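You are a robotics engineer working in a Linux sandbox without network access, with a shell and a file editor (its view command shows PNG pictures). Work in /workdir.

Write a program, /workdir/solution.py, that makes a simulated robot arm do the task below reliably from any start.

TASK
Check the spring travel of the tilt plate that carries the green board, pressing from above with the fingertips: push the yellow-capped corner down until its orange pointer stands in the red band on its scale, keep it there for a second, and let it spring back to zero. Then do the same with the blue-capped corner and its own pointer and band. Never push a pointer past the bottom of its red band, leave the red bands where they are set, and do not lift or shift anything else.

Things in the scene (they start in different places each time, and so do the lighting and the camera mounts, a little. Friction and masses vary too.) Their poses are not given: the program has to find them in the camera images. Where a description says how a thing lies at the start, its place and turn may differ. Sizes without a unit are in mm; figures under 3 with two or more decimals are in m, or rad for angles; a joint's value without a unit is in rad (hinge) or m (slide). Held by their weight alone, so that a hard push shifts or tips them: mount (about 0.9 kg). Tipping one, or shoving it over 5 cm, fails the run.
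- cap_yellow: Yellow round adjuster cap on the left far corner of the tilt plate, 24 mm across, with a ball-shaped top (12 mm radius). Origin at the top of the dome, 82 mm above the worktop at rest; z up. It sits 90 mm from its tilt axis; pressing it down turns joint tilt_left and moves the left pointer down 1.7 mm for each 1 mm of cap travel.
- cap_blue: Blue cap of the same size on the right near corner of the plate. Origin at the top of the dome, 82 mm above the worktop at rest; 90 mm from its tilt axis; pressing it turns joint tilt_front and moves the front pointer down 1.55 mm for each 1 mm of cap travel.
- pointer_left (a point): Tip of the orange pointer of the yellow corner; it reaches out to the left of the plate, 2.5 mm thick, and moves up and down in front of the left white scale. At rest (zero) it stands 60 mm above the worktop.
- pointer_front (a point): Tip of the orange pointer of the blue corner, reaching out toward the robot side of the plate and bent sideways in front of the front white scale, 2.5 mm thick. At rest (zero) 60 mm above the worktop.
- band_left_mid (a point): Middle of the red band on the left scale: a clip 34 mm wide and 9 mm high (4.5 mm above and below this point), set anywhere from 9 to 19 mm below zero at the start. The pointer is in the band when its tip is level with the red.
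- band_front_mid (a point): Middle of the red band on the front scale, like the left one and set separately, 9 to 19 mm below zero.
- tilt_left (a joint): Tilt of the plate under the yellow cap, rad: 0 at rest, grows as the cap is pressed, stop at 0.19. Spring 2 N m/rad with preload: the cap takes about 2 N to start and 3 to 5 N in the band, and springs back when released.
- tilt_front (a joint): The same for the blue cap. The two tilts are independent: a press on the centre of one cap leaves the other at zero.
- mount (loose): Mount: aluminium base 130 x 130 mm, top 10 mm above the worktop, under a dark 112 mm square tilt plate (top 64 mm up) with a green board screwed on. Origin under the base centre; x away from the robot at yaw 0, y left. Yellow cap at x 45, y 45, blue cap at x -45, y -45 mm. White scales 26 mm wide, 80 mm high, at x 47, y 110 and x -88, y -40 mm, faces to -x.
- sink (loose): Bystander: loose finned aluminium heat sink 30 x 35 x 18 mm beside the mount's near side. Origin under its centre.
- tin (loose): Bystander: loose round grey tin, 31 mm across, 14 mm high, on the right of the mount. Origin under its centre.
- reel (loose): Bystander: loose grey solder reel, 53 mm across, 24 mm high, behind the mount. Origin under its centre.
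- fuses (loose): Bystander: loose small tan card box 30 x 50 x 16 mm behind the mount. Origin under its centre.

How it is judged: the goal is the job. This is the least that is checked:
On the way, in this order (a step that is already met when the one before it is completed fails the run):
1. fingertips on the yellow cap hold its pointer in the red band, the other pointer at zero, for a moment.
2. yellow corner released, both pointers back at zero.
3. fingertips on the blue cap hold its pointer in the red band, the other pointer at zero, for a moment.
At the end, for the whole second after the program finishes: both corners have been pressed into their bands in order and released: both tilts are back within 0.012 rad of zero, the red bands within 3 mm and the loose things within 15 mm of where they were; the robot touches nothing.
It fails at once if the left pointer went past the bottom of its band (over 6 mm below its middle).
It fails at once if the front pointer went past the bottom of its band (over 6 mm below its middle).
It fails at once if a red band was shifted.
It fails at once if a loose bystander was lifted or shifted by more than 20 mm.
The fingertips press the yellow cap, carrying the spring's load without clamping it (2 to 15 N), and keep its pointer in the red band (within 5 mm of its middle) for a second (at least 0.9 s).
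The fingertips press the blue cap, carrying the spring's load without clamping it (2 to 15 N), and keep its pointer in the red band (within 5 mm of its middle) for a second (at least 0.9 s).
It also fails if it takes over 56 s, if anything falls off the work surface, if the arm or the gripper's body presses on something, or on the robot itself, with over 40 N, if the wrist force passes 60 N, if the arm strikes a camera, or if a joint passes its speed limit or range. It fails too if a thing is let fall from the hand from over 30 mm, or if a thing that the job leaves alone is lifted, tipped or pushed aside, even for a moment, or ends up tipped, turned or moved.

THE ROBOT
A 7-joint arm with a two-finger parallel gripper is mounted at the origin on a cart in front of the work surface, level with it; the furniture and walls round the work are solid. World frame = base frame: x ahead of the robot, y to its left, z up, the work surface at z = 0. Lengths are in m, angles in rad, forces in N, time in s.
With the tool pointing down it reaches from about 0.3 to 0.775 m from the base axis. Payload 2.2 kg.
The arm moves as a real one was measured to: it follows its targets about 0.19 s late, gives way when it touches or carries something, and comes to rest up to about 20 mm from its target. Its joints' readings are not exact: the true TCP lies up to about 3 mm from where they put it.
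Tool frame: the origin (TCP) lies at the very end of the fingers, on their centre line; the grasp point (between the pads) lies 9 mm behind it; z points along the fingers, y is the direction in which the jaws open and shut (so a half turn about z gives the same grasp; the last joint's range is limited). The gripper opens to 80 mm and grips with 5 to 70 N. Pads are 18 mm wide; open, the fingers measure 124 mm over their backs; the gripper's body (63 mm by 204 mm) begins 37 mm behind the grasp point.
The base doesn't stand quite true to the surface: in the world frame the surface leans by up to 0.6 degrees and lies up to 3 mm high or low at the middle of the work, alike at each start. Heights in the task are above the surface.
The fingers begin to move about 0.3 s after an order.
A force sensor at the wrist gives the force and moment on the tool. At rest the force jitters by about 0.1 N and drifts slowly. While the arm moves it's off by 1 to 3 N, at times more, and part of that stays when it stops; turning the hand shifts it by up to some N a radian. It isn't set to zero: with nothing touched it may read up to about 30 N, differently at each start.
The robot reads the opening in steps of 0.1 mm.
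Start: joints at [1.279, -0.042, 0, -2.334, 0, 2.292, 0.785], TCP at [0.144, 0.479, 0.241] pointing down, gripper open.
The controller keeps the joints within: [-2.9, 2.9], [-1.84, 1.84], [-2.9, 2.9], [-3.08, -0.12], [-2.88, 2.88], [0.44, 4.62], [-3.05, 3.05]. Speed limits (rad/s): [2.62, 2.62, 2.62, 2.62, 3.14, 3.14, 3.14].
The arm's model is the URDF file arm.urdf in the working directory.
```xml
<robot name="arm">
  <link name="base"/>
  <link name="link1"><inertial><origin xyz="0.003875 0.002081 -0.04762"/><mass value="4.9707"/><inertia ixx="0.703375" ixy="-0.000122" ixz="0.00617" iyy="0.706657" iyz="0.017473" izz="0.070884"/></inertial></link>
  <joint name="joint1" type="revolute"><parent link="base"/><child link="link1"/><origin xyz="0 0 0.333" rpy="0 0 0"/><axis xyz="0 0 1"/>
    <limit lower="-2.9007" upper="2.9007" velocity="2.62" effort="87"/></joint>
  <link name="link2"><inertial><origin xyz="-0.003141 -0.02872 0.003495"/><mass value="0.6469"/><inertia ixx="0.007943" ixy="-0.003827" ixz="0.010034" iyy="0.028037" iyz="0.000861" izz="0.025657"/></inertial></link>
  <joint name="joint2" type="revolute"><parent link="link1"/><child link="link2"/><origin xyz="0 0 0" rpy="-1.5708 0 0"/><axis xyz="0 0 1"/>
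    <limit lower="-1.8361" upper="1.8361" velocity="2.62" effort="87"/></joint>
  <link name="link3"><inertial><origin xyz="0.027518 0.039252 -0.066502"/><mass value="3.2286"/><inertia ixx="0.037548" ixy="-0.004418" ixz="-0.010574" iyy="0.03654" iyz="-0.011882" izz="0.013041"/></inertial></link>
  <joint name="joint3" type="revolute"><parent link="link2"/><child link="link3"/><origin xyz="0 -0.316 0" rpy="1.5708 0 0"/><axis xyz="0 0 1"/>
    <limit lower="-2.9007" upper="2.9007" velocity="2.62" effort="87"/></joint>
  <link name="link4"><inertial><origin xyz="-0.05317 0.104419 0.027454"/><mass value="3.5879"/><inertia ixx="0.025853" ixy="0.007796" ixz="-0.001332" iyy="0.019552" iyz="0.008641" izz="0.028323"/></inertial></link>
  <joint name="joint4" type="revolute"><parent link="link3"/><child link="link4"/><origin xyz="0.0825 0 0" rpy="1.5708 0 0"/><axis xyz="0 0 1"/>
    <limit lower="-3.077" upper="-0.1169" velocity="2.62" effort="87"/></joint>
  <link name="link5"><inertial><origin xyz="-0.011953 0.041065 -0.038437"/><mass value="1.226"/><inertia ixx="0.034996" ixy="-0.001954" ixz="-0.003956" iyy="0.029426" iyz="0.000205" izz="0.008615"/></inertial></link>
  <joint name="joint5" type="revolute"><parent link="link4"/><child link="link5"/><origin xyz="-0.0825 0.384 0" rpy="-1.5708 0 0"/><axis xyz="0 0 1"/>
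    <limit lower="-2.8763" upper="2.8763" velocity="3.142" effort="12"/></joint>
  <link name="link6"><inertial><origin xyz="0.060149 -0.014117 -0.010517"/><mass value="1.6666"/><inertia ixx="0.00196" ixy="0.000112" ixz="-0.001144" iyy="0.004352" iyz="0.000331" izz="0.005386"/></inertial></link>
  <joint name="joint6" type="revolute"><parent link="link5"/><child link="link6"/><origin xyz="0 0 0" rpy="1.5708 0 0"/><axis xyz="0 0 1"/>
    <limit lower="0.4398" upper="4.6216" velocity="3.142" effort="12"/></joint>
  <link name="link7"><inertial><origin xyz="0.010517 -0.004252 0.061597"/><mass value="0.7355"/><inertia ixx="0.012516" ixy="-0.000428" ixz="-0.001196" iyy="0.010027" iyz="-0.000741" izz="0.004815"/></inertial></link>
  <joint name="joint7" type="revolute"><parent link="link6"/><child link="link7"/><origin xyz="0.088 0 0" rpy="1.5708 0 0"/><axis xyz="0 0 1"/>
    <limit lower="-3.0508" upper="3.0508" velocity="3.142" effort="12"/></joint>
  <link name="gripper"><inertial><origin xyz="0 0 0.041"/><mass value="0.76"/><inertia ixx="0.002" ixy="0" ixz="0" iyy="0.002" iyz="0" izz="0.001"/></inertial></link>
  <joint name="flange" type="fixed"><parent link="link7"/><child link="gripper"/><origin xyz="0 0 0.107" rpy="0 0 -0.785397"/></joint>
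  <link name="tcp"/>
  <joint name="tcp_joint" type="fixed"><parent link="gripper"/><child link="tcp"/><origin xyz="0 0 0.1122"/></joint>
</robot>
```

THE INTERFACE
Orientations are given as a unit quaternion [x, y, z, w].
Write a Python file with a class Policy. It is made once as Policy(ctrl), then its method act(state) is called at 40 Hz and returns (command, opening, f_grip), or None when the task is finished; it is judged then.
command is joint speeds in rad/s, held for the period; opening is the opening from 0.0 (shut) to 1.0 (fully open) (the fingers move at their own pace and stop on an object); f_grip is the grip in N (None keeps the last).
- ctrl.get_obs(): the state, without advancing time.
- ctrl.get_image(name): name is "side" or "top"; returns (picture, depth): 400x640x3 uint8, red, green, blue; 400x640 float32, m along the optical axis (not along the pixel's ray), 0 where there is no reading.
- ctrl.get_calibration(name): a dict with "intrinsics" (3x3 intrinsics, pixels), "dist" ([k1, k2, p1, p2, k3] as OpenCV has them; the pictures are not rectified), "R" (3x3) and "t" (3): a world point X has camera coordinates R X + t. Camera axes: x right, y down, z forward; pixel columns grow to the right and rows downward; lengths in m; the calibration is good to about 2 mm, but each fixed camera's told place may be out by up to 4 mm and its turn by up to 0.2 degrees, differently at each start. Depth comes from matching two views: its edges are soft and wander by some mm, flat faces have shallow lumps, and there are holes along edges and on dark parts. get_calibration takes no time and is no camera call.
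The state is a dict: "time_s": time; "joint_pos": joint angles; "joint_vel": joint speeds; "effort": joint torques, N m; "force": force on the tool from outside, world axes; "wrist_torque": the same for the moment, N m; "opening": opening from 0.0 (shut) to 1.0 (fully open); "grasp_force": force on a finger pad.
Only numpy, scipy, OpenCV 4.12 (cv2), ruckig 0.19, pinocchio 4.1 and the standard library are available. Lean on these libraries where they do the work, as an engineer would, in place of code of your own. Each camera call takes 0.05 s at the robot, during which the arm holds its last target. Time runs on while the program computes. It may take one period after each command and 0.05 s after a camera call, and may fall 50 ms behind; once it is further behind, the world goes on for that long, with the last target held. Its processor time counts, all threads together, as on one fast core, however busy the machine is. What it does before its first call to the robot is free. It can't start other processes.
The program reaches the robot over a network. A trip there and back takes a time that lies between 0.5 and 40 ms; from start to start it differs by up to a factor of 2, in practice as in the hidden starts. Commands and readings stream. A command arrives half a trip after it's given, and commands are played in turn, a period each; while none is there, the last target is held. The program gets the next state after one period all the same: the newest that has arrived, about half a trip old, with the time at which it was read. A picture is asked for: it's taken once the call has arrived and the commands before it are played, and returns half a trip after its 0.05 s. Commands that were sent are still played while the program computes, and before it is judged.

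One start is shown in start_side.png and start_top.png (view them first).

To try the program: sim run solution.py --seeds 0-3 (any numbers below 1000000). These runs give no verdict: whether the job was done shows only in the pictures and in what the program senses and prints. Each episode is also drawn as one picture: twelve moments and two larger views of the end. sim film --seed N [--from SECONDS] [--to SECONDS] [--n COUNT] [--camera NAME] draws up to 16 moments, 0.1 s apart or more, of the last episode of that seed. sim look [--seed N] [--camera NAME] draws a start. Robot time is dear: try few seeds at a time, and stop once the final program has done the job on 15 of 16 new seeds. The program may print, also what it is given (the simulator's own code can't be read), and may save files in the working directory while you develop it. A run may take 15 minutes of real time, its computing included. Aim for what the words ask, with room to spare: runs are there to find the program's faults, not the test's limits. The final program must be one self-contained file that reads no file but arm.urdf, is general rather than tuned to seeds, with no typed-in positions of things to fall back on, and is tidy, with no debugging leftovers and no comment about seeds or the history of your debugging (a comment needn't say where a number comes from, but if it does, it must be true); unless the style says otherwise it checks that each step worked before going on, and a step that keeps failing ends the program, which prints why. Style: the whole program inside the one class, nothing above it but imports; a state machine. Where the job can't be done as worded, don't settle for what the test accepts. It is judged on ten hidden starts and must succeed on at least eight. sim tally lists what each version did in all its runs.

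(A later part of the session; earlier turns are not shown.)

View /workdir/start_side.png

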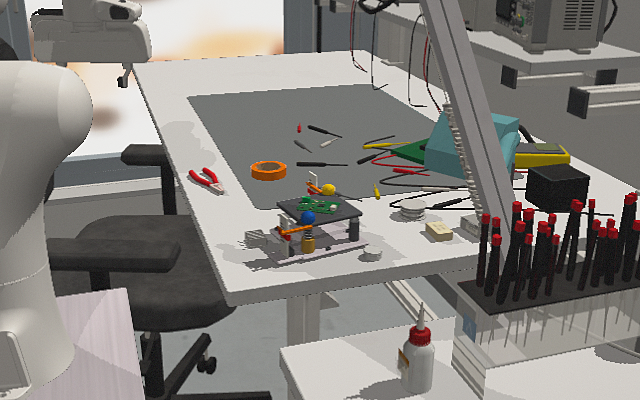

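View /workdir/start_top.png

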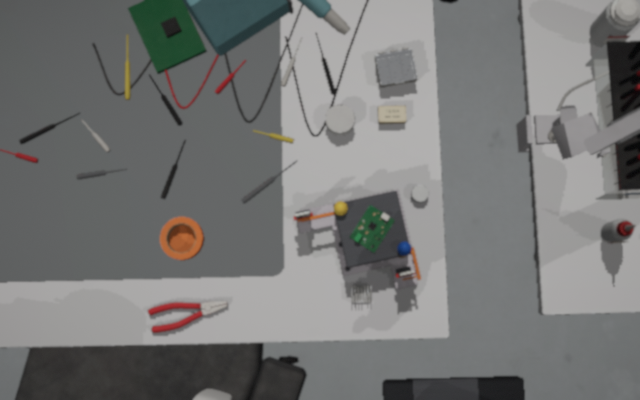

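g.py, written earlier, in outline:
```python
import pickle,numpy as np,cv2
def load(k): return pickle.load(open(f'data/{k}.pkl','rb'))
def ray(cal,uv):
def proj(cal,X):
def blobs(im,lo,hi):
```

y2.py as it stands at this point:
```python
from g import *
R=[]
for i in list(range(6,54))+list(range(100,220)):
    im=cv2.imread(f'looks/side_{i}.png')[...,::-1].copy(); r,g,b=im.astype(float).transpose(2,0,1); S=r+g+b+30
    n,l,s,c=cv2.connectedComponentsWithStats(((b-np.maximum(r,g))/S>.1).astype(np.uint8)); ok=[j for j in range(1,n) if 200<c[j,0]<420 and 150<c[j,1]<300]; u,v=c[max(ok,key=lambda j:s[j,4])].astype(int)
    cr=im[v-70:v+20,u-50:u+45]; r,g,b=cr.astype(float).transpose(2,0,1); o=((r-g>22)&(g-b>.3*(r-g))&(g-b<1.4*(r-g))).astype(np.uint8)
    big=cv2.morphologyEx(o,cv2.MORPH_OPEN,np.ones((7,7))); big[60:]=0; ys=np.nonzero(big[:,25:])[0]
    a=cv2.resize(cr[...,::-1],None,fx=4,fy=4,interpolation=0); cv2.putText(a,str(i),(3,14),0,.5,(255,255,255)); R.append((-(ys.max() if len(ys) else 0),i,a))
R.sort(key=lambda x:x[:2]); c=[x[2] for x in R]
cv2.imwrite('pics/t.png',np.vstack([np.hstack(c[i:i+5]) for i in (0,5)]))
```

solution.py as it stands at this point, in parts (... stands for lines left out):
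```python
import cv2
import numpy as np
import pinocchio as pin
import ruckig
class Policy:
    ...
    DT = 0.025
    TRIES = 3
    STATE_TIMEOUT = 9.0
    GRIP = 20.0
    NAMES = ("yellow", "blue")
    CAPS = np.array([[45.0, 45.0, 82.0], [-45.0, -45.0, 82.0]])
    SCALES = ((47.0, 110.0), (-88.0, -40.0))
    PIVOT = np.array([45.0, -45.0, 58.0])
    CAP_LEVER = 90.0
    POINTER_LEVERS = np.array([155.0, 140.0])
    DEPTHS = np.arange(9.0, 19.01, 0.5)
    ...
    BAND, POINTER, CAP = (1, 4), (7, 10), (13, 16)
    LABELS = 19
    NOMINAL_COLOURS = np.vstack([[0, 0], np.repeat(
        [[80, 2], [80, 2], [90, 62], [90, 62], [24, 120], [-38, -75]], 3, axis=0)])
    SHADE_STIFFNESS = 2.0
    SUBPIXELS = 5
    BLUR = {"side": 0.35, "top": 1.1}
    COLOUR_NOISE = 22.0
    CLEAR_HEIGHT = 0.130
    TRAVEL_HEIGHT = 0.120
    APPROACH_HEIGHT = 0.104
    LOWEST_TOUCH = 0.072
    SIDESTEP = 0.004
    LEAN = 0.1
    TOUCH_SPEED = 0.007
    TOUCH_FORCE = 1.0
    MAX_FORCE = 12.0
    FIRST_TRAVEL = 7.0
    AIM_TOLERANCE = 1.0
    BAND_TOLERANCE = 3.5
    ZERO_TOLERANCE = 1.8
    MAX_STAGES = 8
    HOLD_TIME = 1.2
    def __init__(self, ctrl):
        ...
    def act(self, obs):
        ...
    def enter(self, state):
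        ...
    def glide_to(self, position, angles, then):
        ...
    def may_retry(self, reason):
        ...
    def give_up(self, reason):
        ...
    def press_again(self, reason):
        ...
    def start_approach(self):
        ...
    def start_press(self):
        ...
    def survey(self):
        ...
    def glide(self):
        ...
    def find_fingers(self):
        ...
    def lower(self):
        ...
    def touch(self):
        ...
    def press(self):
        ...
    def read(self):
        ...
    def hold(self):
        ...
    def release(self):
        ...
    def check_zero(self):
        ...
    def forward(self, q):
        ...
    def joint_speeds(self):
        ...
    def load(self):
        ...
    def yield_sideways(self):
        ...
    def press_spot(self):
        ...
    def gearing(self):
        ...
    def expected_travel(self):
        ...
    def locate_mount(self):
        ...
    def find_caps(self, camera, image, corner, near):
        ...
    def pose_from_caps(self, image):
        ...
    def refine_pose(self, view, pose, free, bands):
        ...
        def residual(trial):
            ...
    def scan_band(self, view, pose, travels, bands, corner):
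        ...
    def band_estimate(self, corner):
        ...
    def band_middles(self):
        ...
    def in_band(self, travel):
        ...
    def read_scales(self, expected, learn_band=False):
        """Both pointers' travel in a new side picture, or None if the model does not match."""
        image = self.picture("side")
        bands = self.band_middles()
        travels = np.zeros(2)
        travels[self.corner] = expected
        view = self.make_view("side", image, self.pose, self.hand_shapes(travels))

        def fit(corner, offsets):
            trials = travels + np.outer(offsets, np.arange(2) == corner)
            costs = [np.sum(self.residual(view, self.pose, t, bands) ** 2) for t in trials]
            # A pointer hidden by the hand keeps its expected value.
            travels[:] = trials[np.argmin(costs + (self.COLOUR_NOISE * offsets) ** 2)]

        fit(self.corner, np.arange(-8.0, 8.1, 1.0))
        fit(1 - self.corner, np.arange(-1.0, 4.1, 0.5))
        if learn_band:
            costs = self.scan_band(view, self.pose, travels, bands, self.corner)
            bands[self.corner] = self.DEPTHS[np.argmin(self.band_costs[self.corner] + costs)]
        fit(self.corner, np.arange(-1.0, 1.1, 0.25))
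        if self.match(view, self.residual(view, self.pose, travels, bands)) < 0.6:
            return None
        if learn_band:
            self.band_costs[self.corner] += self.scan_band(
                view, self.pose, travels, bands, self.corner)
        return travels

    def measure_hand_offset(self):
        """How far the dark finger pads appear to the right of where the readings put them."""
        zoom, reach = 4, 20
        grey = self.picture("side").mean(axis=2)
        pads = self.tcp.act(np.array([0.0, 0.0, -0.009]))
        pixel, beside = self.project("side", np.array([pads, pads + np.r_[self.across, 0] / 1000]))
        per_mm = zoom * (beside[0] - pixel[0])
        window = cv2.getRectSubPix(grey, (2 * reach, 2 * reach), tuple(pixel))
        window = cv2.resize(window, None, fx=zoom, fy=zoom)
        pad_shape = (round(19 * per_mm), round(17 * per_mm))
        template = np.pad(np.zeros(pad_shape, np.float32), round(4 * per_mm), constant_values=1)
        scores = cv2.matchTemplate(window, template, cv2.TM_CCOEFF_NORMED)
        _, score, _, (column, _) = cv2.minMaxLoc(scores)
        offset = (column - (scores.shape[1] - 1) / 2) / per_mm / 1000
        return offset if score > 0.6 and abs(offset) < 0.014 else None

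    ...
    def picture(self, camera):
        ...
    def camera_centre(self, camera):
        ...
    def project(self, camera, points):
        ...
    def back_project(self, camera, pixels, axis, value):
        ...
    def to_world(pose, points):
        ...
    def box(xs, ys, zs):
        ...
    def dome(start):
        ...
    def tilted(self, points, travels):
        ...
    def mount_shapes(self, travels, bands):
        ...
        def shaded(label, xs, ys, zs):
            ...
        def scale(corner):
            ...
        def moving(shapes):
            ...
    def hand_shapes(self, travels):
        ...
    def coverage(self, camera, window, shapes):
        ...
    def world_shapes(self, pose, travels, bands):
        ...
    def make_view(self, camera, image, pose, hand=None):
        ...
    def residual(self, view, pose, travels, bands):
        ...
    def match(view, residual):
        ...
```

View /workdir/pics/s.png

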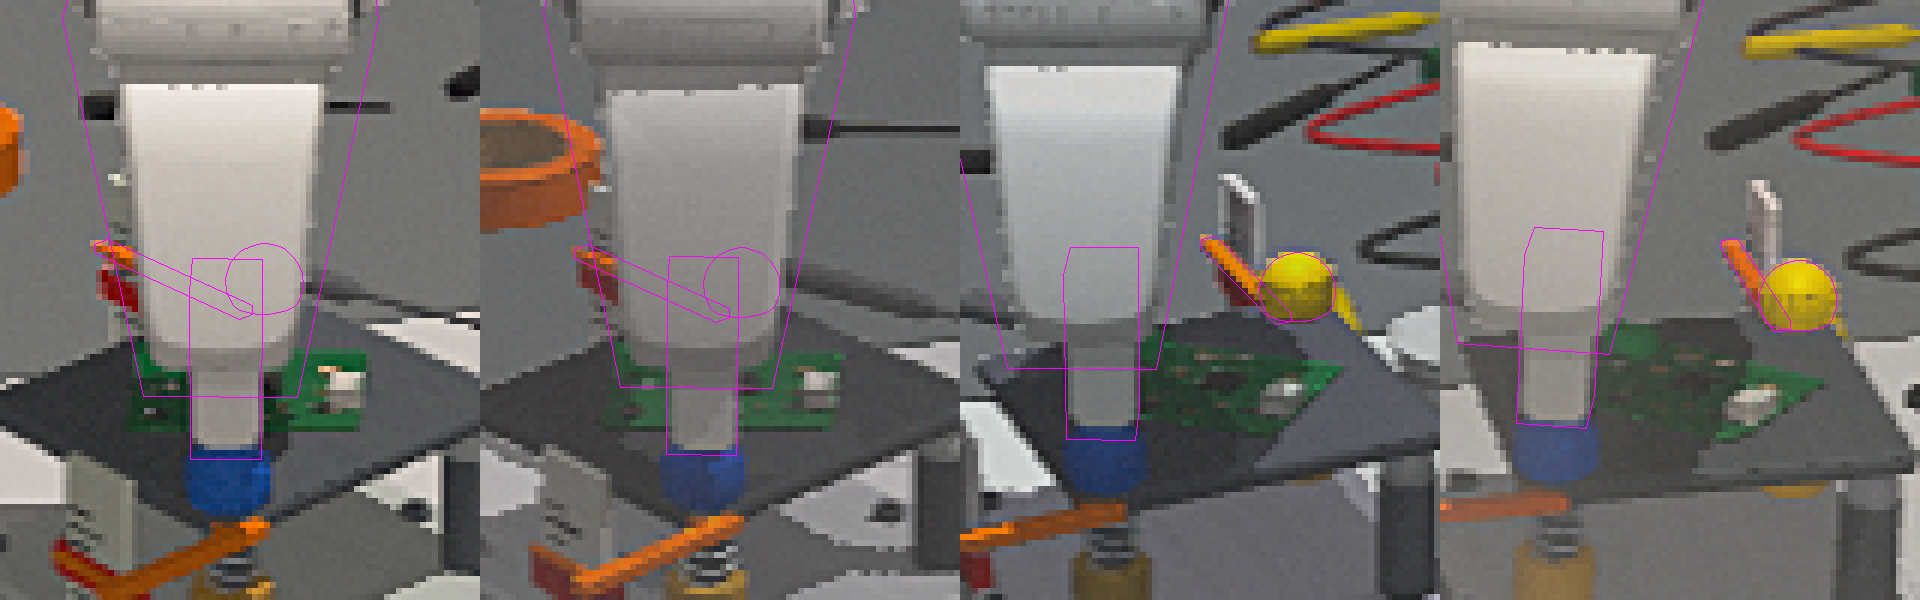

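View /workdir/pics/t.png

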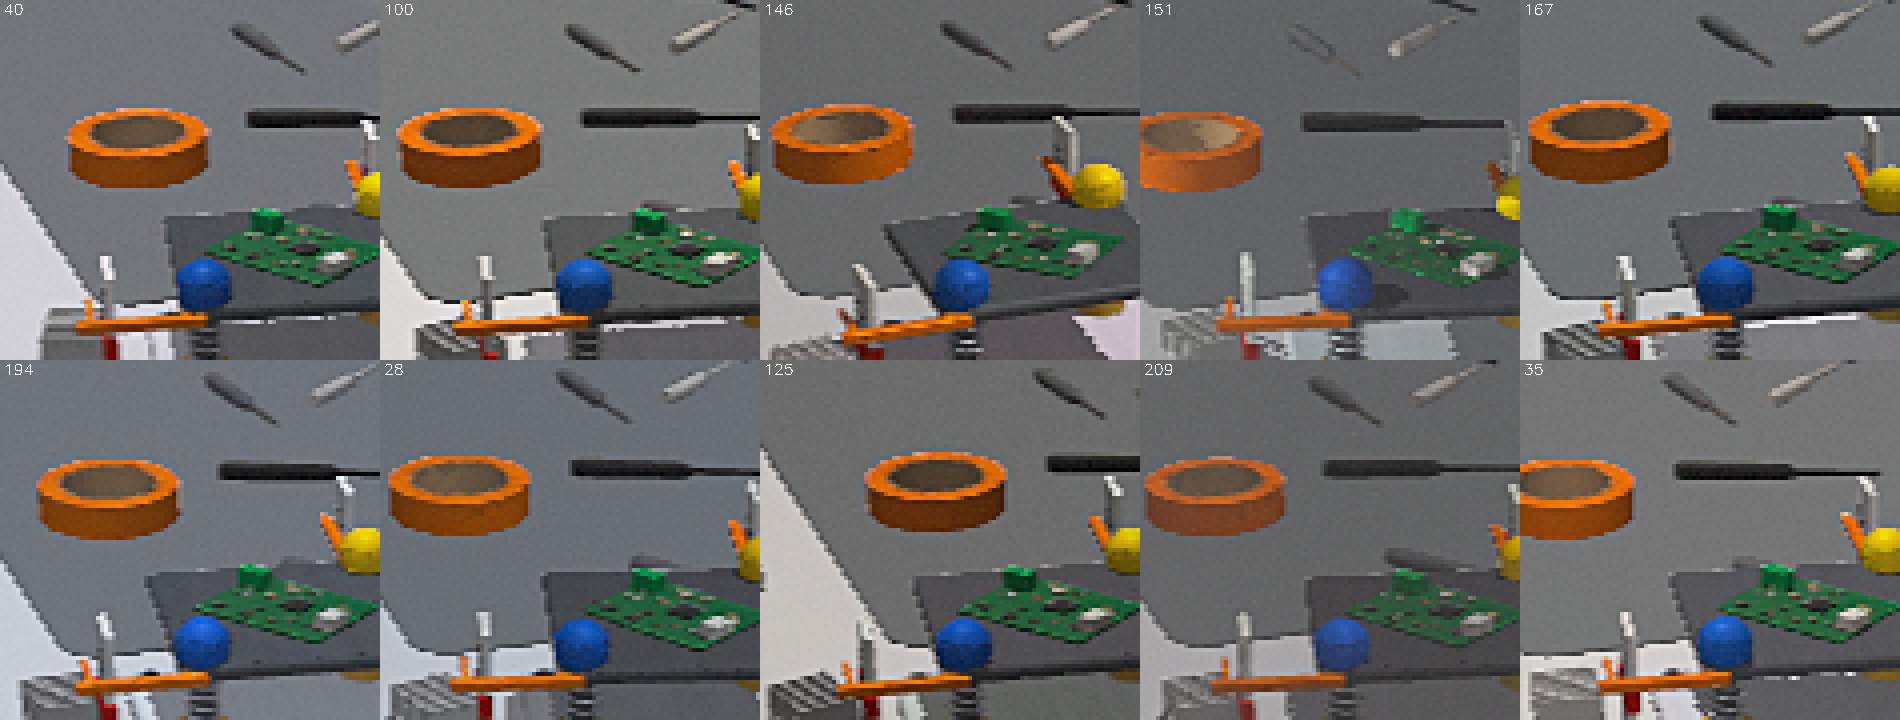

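```bash
cd /workdir; python3 - <<'E'
s=open('y2.py').read()
s=s.replace("ys=np.nonzero(big[:,25:])[0]","ys=np.nonzero(big[:,25:])[0]; n,l,st,c=cv2.connectedComponentsWithStats(o); j=np.bincount(l[big>0]).argmax() if big.any() else -1; T=(l==j); P=(o>0)&~T; P[62:]=0; P[:25]=0; P=cv2.morphologyEx(P.astype(np.uint8),cv2.MORPH_OPEN,np.ones((2,2)))>0; D=cv2.distanceTransform((~T).astype(np.uint8),2,3)[P].min() if P.any() else 0")
s=s.replace("-(ys.max() if len(ys) else 0)","D")
open('y2.py','w').write(s)
s=open('solution.py').read()
def rep(a,b):
    global s
    assert s.count(a)==1,(s.count(a),a); s=s.replace(a,b)
rep("def fit(corner, offsets):","def fit(corner, offsets, doubt=1.0):")
rep('''            # A pointer hidden by the hand keeps its expected value.
            travels[:] = trials[np.argmin(costs + (self.COLOUR_NOISE * offsets) ** 2)]
''','''            travels[:] = trials[np.argmin(costs + (doubt * self.COLOUR_NOISE * offsets) ** 2)]
''')
rep('''        fit(1 - self.corner, np.arange(-1.0, 4.1, 0.5))
''','''        # The hand may cover most of the other pointer: a few pixels must not move it from zero.
        fit(1 - self.corner, np.arange(-1.0, 4.1, 0.5), doubt=4.0)
''')
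open('solution.py','w').write(s)
E
python3 y2.py
cat > t3.py <<'E'
from g import *
import glob,pinocchio as pin
from solution import Policy
class C:
    def __init__(s,d): s.d=d
    def get_calibration(s,n): return s.d['cal'][n]
    def get_image(s,n): return s.im,None
for f in sorted(glob.glob('log/*')):
    d=pickle.load(open(f,'rb')); c=C(d); p=Policy(c); p.pose=d['pose']; p.hand_offset=d['off']; p.across=d['across']; o=[]
    for R in d['R']:
        c.im=d['ims'][R['im']][3]; p.tcp=pin.SE3(R['tcp']); p.touching=R['touching']; p.corner=R['corner']; p.band_costs=R['costs']
        t=p.read_scales(R['e']); o.append(float(t[1-p.corner]))
    # sensitivity: read a pressed picture as if it were the other corner's turn
    R=d['R'][0]; c.im=d['ims'][R['im']][3]; p.tcp=pin.SE3(R['tcp']); p.touching=False; p.corner=1
    print(f,o,'pressed, read as other:',p.read_scales(0.))
E
python3 t3.py
```

View /workdir/pics/t.png

```text
log/y+20.88.pkl [0.0, 0.0, 0.0, 0.0, 0.0, 0.0, -0.5, -0.5, 0.0] pressed, read as other: [4. 0.]
log/y+21.68.pkl [0.0, 0.0, 0.0, 0.0, 0.5, 0.0, 0.5, 0.0, 0.5] pressed, read as other: [ 2.5 -0.5]
log/y-02.32.pkl [0.0, 0.0, 0.0, 0.0, 0.0, 0.0, -0.5, -0.5, -0.5] pressed, read as other: [ 0.5 -0.5]
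log/y-08.47.pkl [0.0, 0.0, 0.0, 0.0, 0.0, 0.0, 0.0, 0.0, 0.0] pressed, read as other: [ 2.  -0.5]
log/y-13.87.pkl [0.0, 0.0, 0.0, 0.0, 0.0, 0.5, 0.5, 0.0, 0.5] pressed, read as other: [ 4.   -0.25]
```

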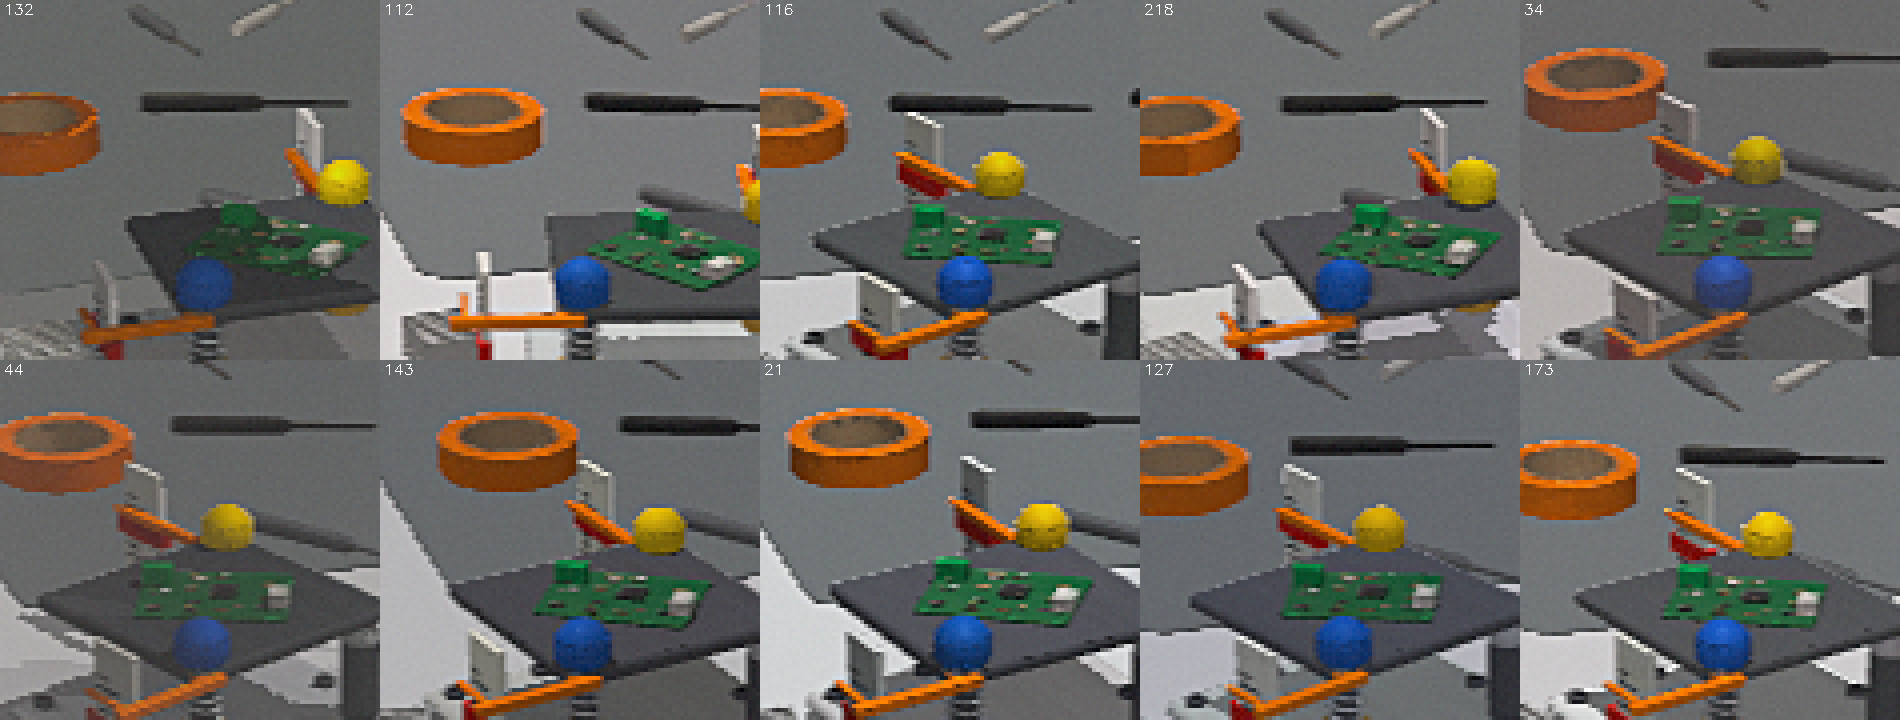

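```bash
cd /workdir; python3 - <<'E'
s=open('solution.py').read()
def rep(a,b):
    global s
    assert s.count(a)==1,(s.count(a),a); s=s.replace(a,b)
rep("def fit(corner, offsets, doubt=1.0):","def fit(corner, offsets):")
rep("(doubt * self.COLOUR_NOISE * offsets)","(self.COLOUR_NOISE * offsets)")
rep('''        # The hand may cover most of the other pointer: a few pixels must not move it from zero.
        fit(1 - self.corner, np.arange(-1.0, 4.1, 0.5), doubt=4.0)
''','''        if self.pointer_visible(view, travels, bands, 1 - self.corner):
            fit(1 - self.corner, np.arange(-1.0, 4.1, 0.5))
''')
rep('''        """Both pointers' travel in a new side picture, or None if the model does not match."""
''','''        """Both pointers' travel in a new side picture, or None if the model does not match.

        The other corner's pointer counts as zero while the hand covers it.
        """
''')
rep('''    def measure_hand_offset(self):''','''    def pointer_visible(self, view, travels, bands, corner):
        shapes = self.world_shapes(self.pose, travels, bands)
        first = self.POINTER[corner]
        shares = self.coverage("side", view["window"], shapes)[..., first:first + 3]
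        return shares[view["used"]].sum() > 0.7 * shares.sum()

    def measure_hand_offset(self):''')
open('solution.py','w').write(s)
E
python3 t3.py; rm log/*; cat solution.py wrap.txt > dev.py; sim run dev.py --seeds 44,34,132,112,151,143 | grep -v drawn | cut -c1-130; python3 show.py log/*
```

View /workdir/pics/s.png

```text
log/y+20.88.pkl [0.0, 0.0, 0.0, 0.0, 0.0, 0.0, 0.0, 0.0, 0.0] pressed, read as other: [4. 0.]
log/y+21.68.pkl [0.0, 0.0, 0.0, 0.0, 0.0, 0.0, 0.0, 0.0, 0.0] pressed, read as other: [ 4.   -0.25]
log/y-02.32.pkl [0.0, 0.0, 0.0, 0.0, 0.0, 0.0, -0.5, -0.5, -0.5] pressed, read as other: [ 1.  -0.5]
log/y-08.47.pkl [0.0, 0.0, 0.0, 0.0, 0.0, 0.5, 0.0, 0.5, 0.5] pressed, read as other: [ 4.   -0.25]
log/y-13.87.pkl [0.0, 0.0, 0.0, 0.0, 0.0, 0.5, 0.5, 0.5, 0.5] pressed, read as other: [ 4.   -0.25]
seed 44: ran (35.74 s, 0.53 s of it while the program computed)
  peaks (forces smoothed over 0.04 s; joint_speed as a share of its limit): {'wrist_N': 5.34, 'joint_speed': 0.44}
  printed:
    yaw 21.7 [10.  10.8 11.5 17.5 17.8 18. ]
    offset 0.0008886641613576131
    11.5 read c0 exp 6.8 got [6.35 0.  ] band [10.5 10.6 11. ] F [-0.5 -0.1  2.8]
    13.1 read c0 exp 10.5 got [9.98 0.  ] band [10.5 10.6 11. ] F [-0.4 -0.3  3.3]
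    14.3 hold c0 exp 10.0 got [9.99 0.  ] band [10.5 10.6 11. ] F [-0.5 -0.3  3.3]
    yellow: pointer held 10.0 mm below zero, band at 10.6 mm, load 3.3 N
    17.7 check_zero c0 exp 0.0 got [0. 0.] band [10.5 10.6 11. ] F [-0.3  0.2  0. ]
    26.8 read c1 exp 6.9 got [0.   6.65] band [17.5 18.  18. ] F [-1.  -0.4  3.4]
    29.3 read c1 exp 17.8 got [ 0.   17.04] band [17.5 17.9 18. ] F [-0.3 -0.1  4.6]
    30.5 hold c1 exp 17.1 got [ 0.   17.05] band [17.5 17.9 18. ] F [-0.3 -0.1  4.6]
    blue: pointer held 17.1 mm below zero, band at 17.9 mm, load 4.6 N
    34.3 check_zero c1 exp 0.0 got [0. 0.] band [17.5 17.9 18. ] F [ 0.2  0.2 -0.3]
    Both corners checked.
seed 34: ran (35.05 s, 0.59 s of it while the program computed)
  peaks (forces smoothed over 0.04 s; joint_speed as a share of its limit): {'wrist_N': 4.54, 'joint_speed': 0.43}
  printed:
    yaw 20.7 [11.5 12.5 13.  12.  12.4 12.5]
    offset 0.000656551648705229
    11.5 read c0 exp 6.9 got [ 6.11 -0.5 ] band [12.5 12.5 13. ] F [-0.5 -0.1  2.9]
    13.3 read c0 exp 12.3 got [12.09 -0.5 ] band [12.5 12.5 12.5] F [-0.4 -0.1  3.5]
    14.6 hold c0 exp 12.1 got [12.11 -0.5 ] band [12.5 12.5 12.5] F [-0.5 -0.2  3.5]
    yellow: pointer held 12.1 mm below zero, band at 12.5 mm, load 3.5 N
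    18.1 check_zero c0 exp 0.0 got [0.5 0. ] band [12.5 12.5 12.5] F [ 0.2 -0.1 -0.5]
    27.1 read c1 exp 6.9 got [0.   6.17] band [12.  12.5 12.5] F [-1.1 -0.4  3.3]
    29.0 read c1 exp 12.3 got [ 0.   11.81] band [12.  12.5 12.5] F [-0.2 -0.1  4.2]
    30.2 hold c1 exp 11.8 got [ 0.   11.83] band [12.  12.5 12.5] F [-0.4 -0.1  4.3]
    blue: pointer held 11.8 mm below zero, band at 12.5 mm, load 4.3 N
    33.7 check_zero c1 exp 0.0 got [ 0.   -0.25] band [12.  12.5 12.5] F [-0.1 -0.1 -0.1]
    Both corners checked.
seed 132: ran (35.13 s, 0.72 s of it while the program computed)
  peaks (forces smoothed over 0.04 s; joint_speed as a share of its limit): {'wrist_N': 4.15, 'joint_speed': 0.42}
  printed:
    yaw -2.8 [11.  12.1 13.   9.5  9.7 10. ]
    offset -0.0055101767159904695
    11.8 read c0 exp 6.8 got [ 6.09 -1.  ] band [11.5 12.  13. ] F [-0.4 -0.1  2.7]
    13.7 read c0 exp 11.9 got [11.37 -1.  ] band [11.5 12.  12.5] F [-0.1  0.1  3.7]
    14.9 hold c0 exp 11.4 got [10.88 -1.  ] band [11.5 12.  12.5] F [-0.2  0.1  3.8]
    yellow: pointer held 10.9 mm below zero, band at 12.0 mm, load 3.8 N
    18.5 check_zero c0 exp 0.0 got [ 1.  -0.5] band [11.5 12.  12.5] F [0.2 0.1 0.1]
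    27.4 read c1 exp 7.0 got [1.   5.74] band [ 9.5  9.7 10. ] F [-1.4 -0.3  3.3]
    29.1 read c1 exp 9.6 got [0.5  9.07] band [ 9.5  9.7 10. ] F [-0.4 -0.1  3.8]
    30.3 hold c1 exp 9.1 got [1.   9.09] band [ 9.5  9.7 10. ] F [-0.3 -0.1  3.9]
    blue: pointer held 9.1 mm below zero, band at 9.7 mm, load 3.9 N
    33.7 check_zero c1 exp 0.0 got [ 0.5  -0.75] band [ 9.5  9.7 10. ] F [ 0.1 -0.  -0.1]
    Both corners checked.
seed 112: ran (35.96 s, 0.7 s of it while the program computed)
  peaks (forces smoothed over 0.04 s; joint_speed as a share of its limit): {'wrist_N': 5.03, 'joint_speed': 0.43}
  printed:
    yaw -12.6 [ 9.   9.   9.5 15.5 16.1 16.5]
    offset 0.000889949206572054
    11.9 read c0 exp 6.8 got [5.57 0.  ] band [9. 9. 9.] F [0.1 0.1 2.7]
    13.5 read c0 exp 8.9 got [8.35 0.  ] band [9. 9. 9.] F [-0.  -0.1  3.1]
    14.7 hold c0 exp 8.4 got [8.62 0.  ] band [9. 9. 9.] F [ 0.  -0.1  3.2]
    yellow: pointer held 8.6 mm below zero, band at 9.0 mm, load 3.2 N
    18.1 check_zero c0 exp 0.0 got [-1.  0.] band [9. 9. 9.] F [ 0.2  0.1 -0.3]
    27.3 read c1 exp 6.8 got [-0.5   6.59] band [16.  16.4 16.5] F [-1.2 -0.8  3.1]
    29.5 read c1 exp 16.2 got [-1.   15.71] band [16.  16.5 16.5] F [-0.2  0.1  4.4]
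    30.7 hold c1 exp 15.7 got [-0.5  15.73] band [16.  16.5 16.5] F [-0.2  0.2  4.3]
    blue: pointer held 15.7 mm below zero, band at 16.5 mm, load 4.3 N
    34.5 check_zero c1 exp 0.0 got [-1.  0.] band [16.  16.5 16.5] F [-0.  -0.2 -0.1]
    Both corners checked.
seed 151: ran (38.58 s, 0.74 s of it while the program computed)
  peaks (forces smoothed over 0.04 s; joint_speed as a share of its limit): {'wrist_N': 4.92, 'joint_speed': 0.42}
  printed:
    yaw -12.9 [ 9.  14.  19.  16.  16.7 17. ]
    offset -0.0031444338418177855
    12.1 read c0 exp 6.8 got [6.09 0.  ] band [12. 15. 19.] F [-0.2  0.1  2.6]
    14.1 read c0 exp 14.3 got [13.08  0.  ] band [13.  15.9 19. ] F [-0.   0.2  3.7]
    15.4 read c0 exp 15.4 got [15.11  0.  ] band [13.  15.1 16.5] F [-0.1  0.1  3.9]
    16.6 hold c0 exp 15.1 got [15.13  0.  ] band [13.  15.1 16.5] F [0.  0.2 4. ]
    yellow: pointer held 15.1 mm below zero, band at 15.1 mm, load 4.0 N
    20.5 check_zero c0 exp 0.0 got [0. 0.] band [13.  15.1 16.5] F [ 0.1  0.1 -0.5]
    29.7 read c1 exp 6.8 got [0.5  6.33] band [16.5 16.7 17. ] F [-1.2 -0.5  3.1]
    32.1 read c1 exp 16.6 got [ 0.   15.83] band [16.5 16.5 16.5] F [-0.4 -0.2  4.6]
    33.3 hold c1 exp 15.8 got [ 0.5  16.09] band [16.5 16.5 16.5] F [-0.3 -0.2  4.6]
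    blue: pointer held 16.1 mm below zero, band at 16.5 mm, load 4.6 N
    37.2 check_zero c1 exp 0.0 got [0. 0.] band [16.5 16.5 16.5] F [ 0.1 -0.4 -0.2]
    Both corners checked.
seed 143: ran (35.27 s, 0.63 s of it while the program computed)
  peaks (forces smoothed over 0.04 s; joint_speed as a share of its limit): {'wrist_N': 5.37, 'joint_speed': 0.44}
  printed:
    yaw 13.3 [ 9.   9.   9.5 17.5 17.9 18. ]
    offset -0.004153597880839873
    11.6 read c0 exp 6.9 got [6.37 0.  ] band [9. 9. 9.] F [-0.1  0.1  2.8]
    12.9 read c0 exp 8.9 got [9.11 0.  ] band [9. 9. 9.] F [-0.1 -0.   3.2]
    14.2 hold c0 exp 9.1 got [9.13 0.  ] band [9. 9. 9.] F [-0.2 -0.1  3.1]
    yellow: pointer held 9.1 mm below zero, band at 9.0 mm, load 3.1 N
    17.5 check_zero c0 exp 0.0 got [0.25 0.  ] band [9. 9. 9.] F [-0.1  0.2 -0.4]
    26.6 read c1 exp 6.8 got [0.   6.59] band [17.5 17.9 18. ] F [-1.  -0.4  3.4]
    28.9 read c1 exp 17.8 got [ 0.   17.03] band [18. 18. 18.] F [-0.4 -0.1  4.4]
    30.1 hold c1 exp 17.1 got [ 0.   17.06] band [18. 18. 18.] F [-0.3  0.1  4.5]
    blue: pointer held 17.1 mm below zero, band at 18.0 mm, load 4.5 N
    33.9 check_zero c1 exp 0.0 got [0. 0.] band [18. 18. 18.] F [-0.1  0.1  0.1]
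    Both corners checked.
6 run
```

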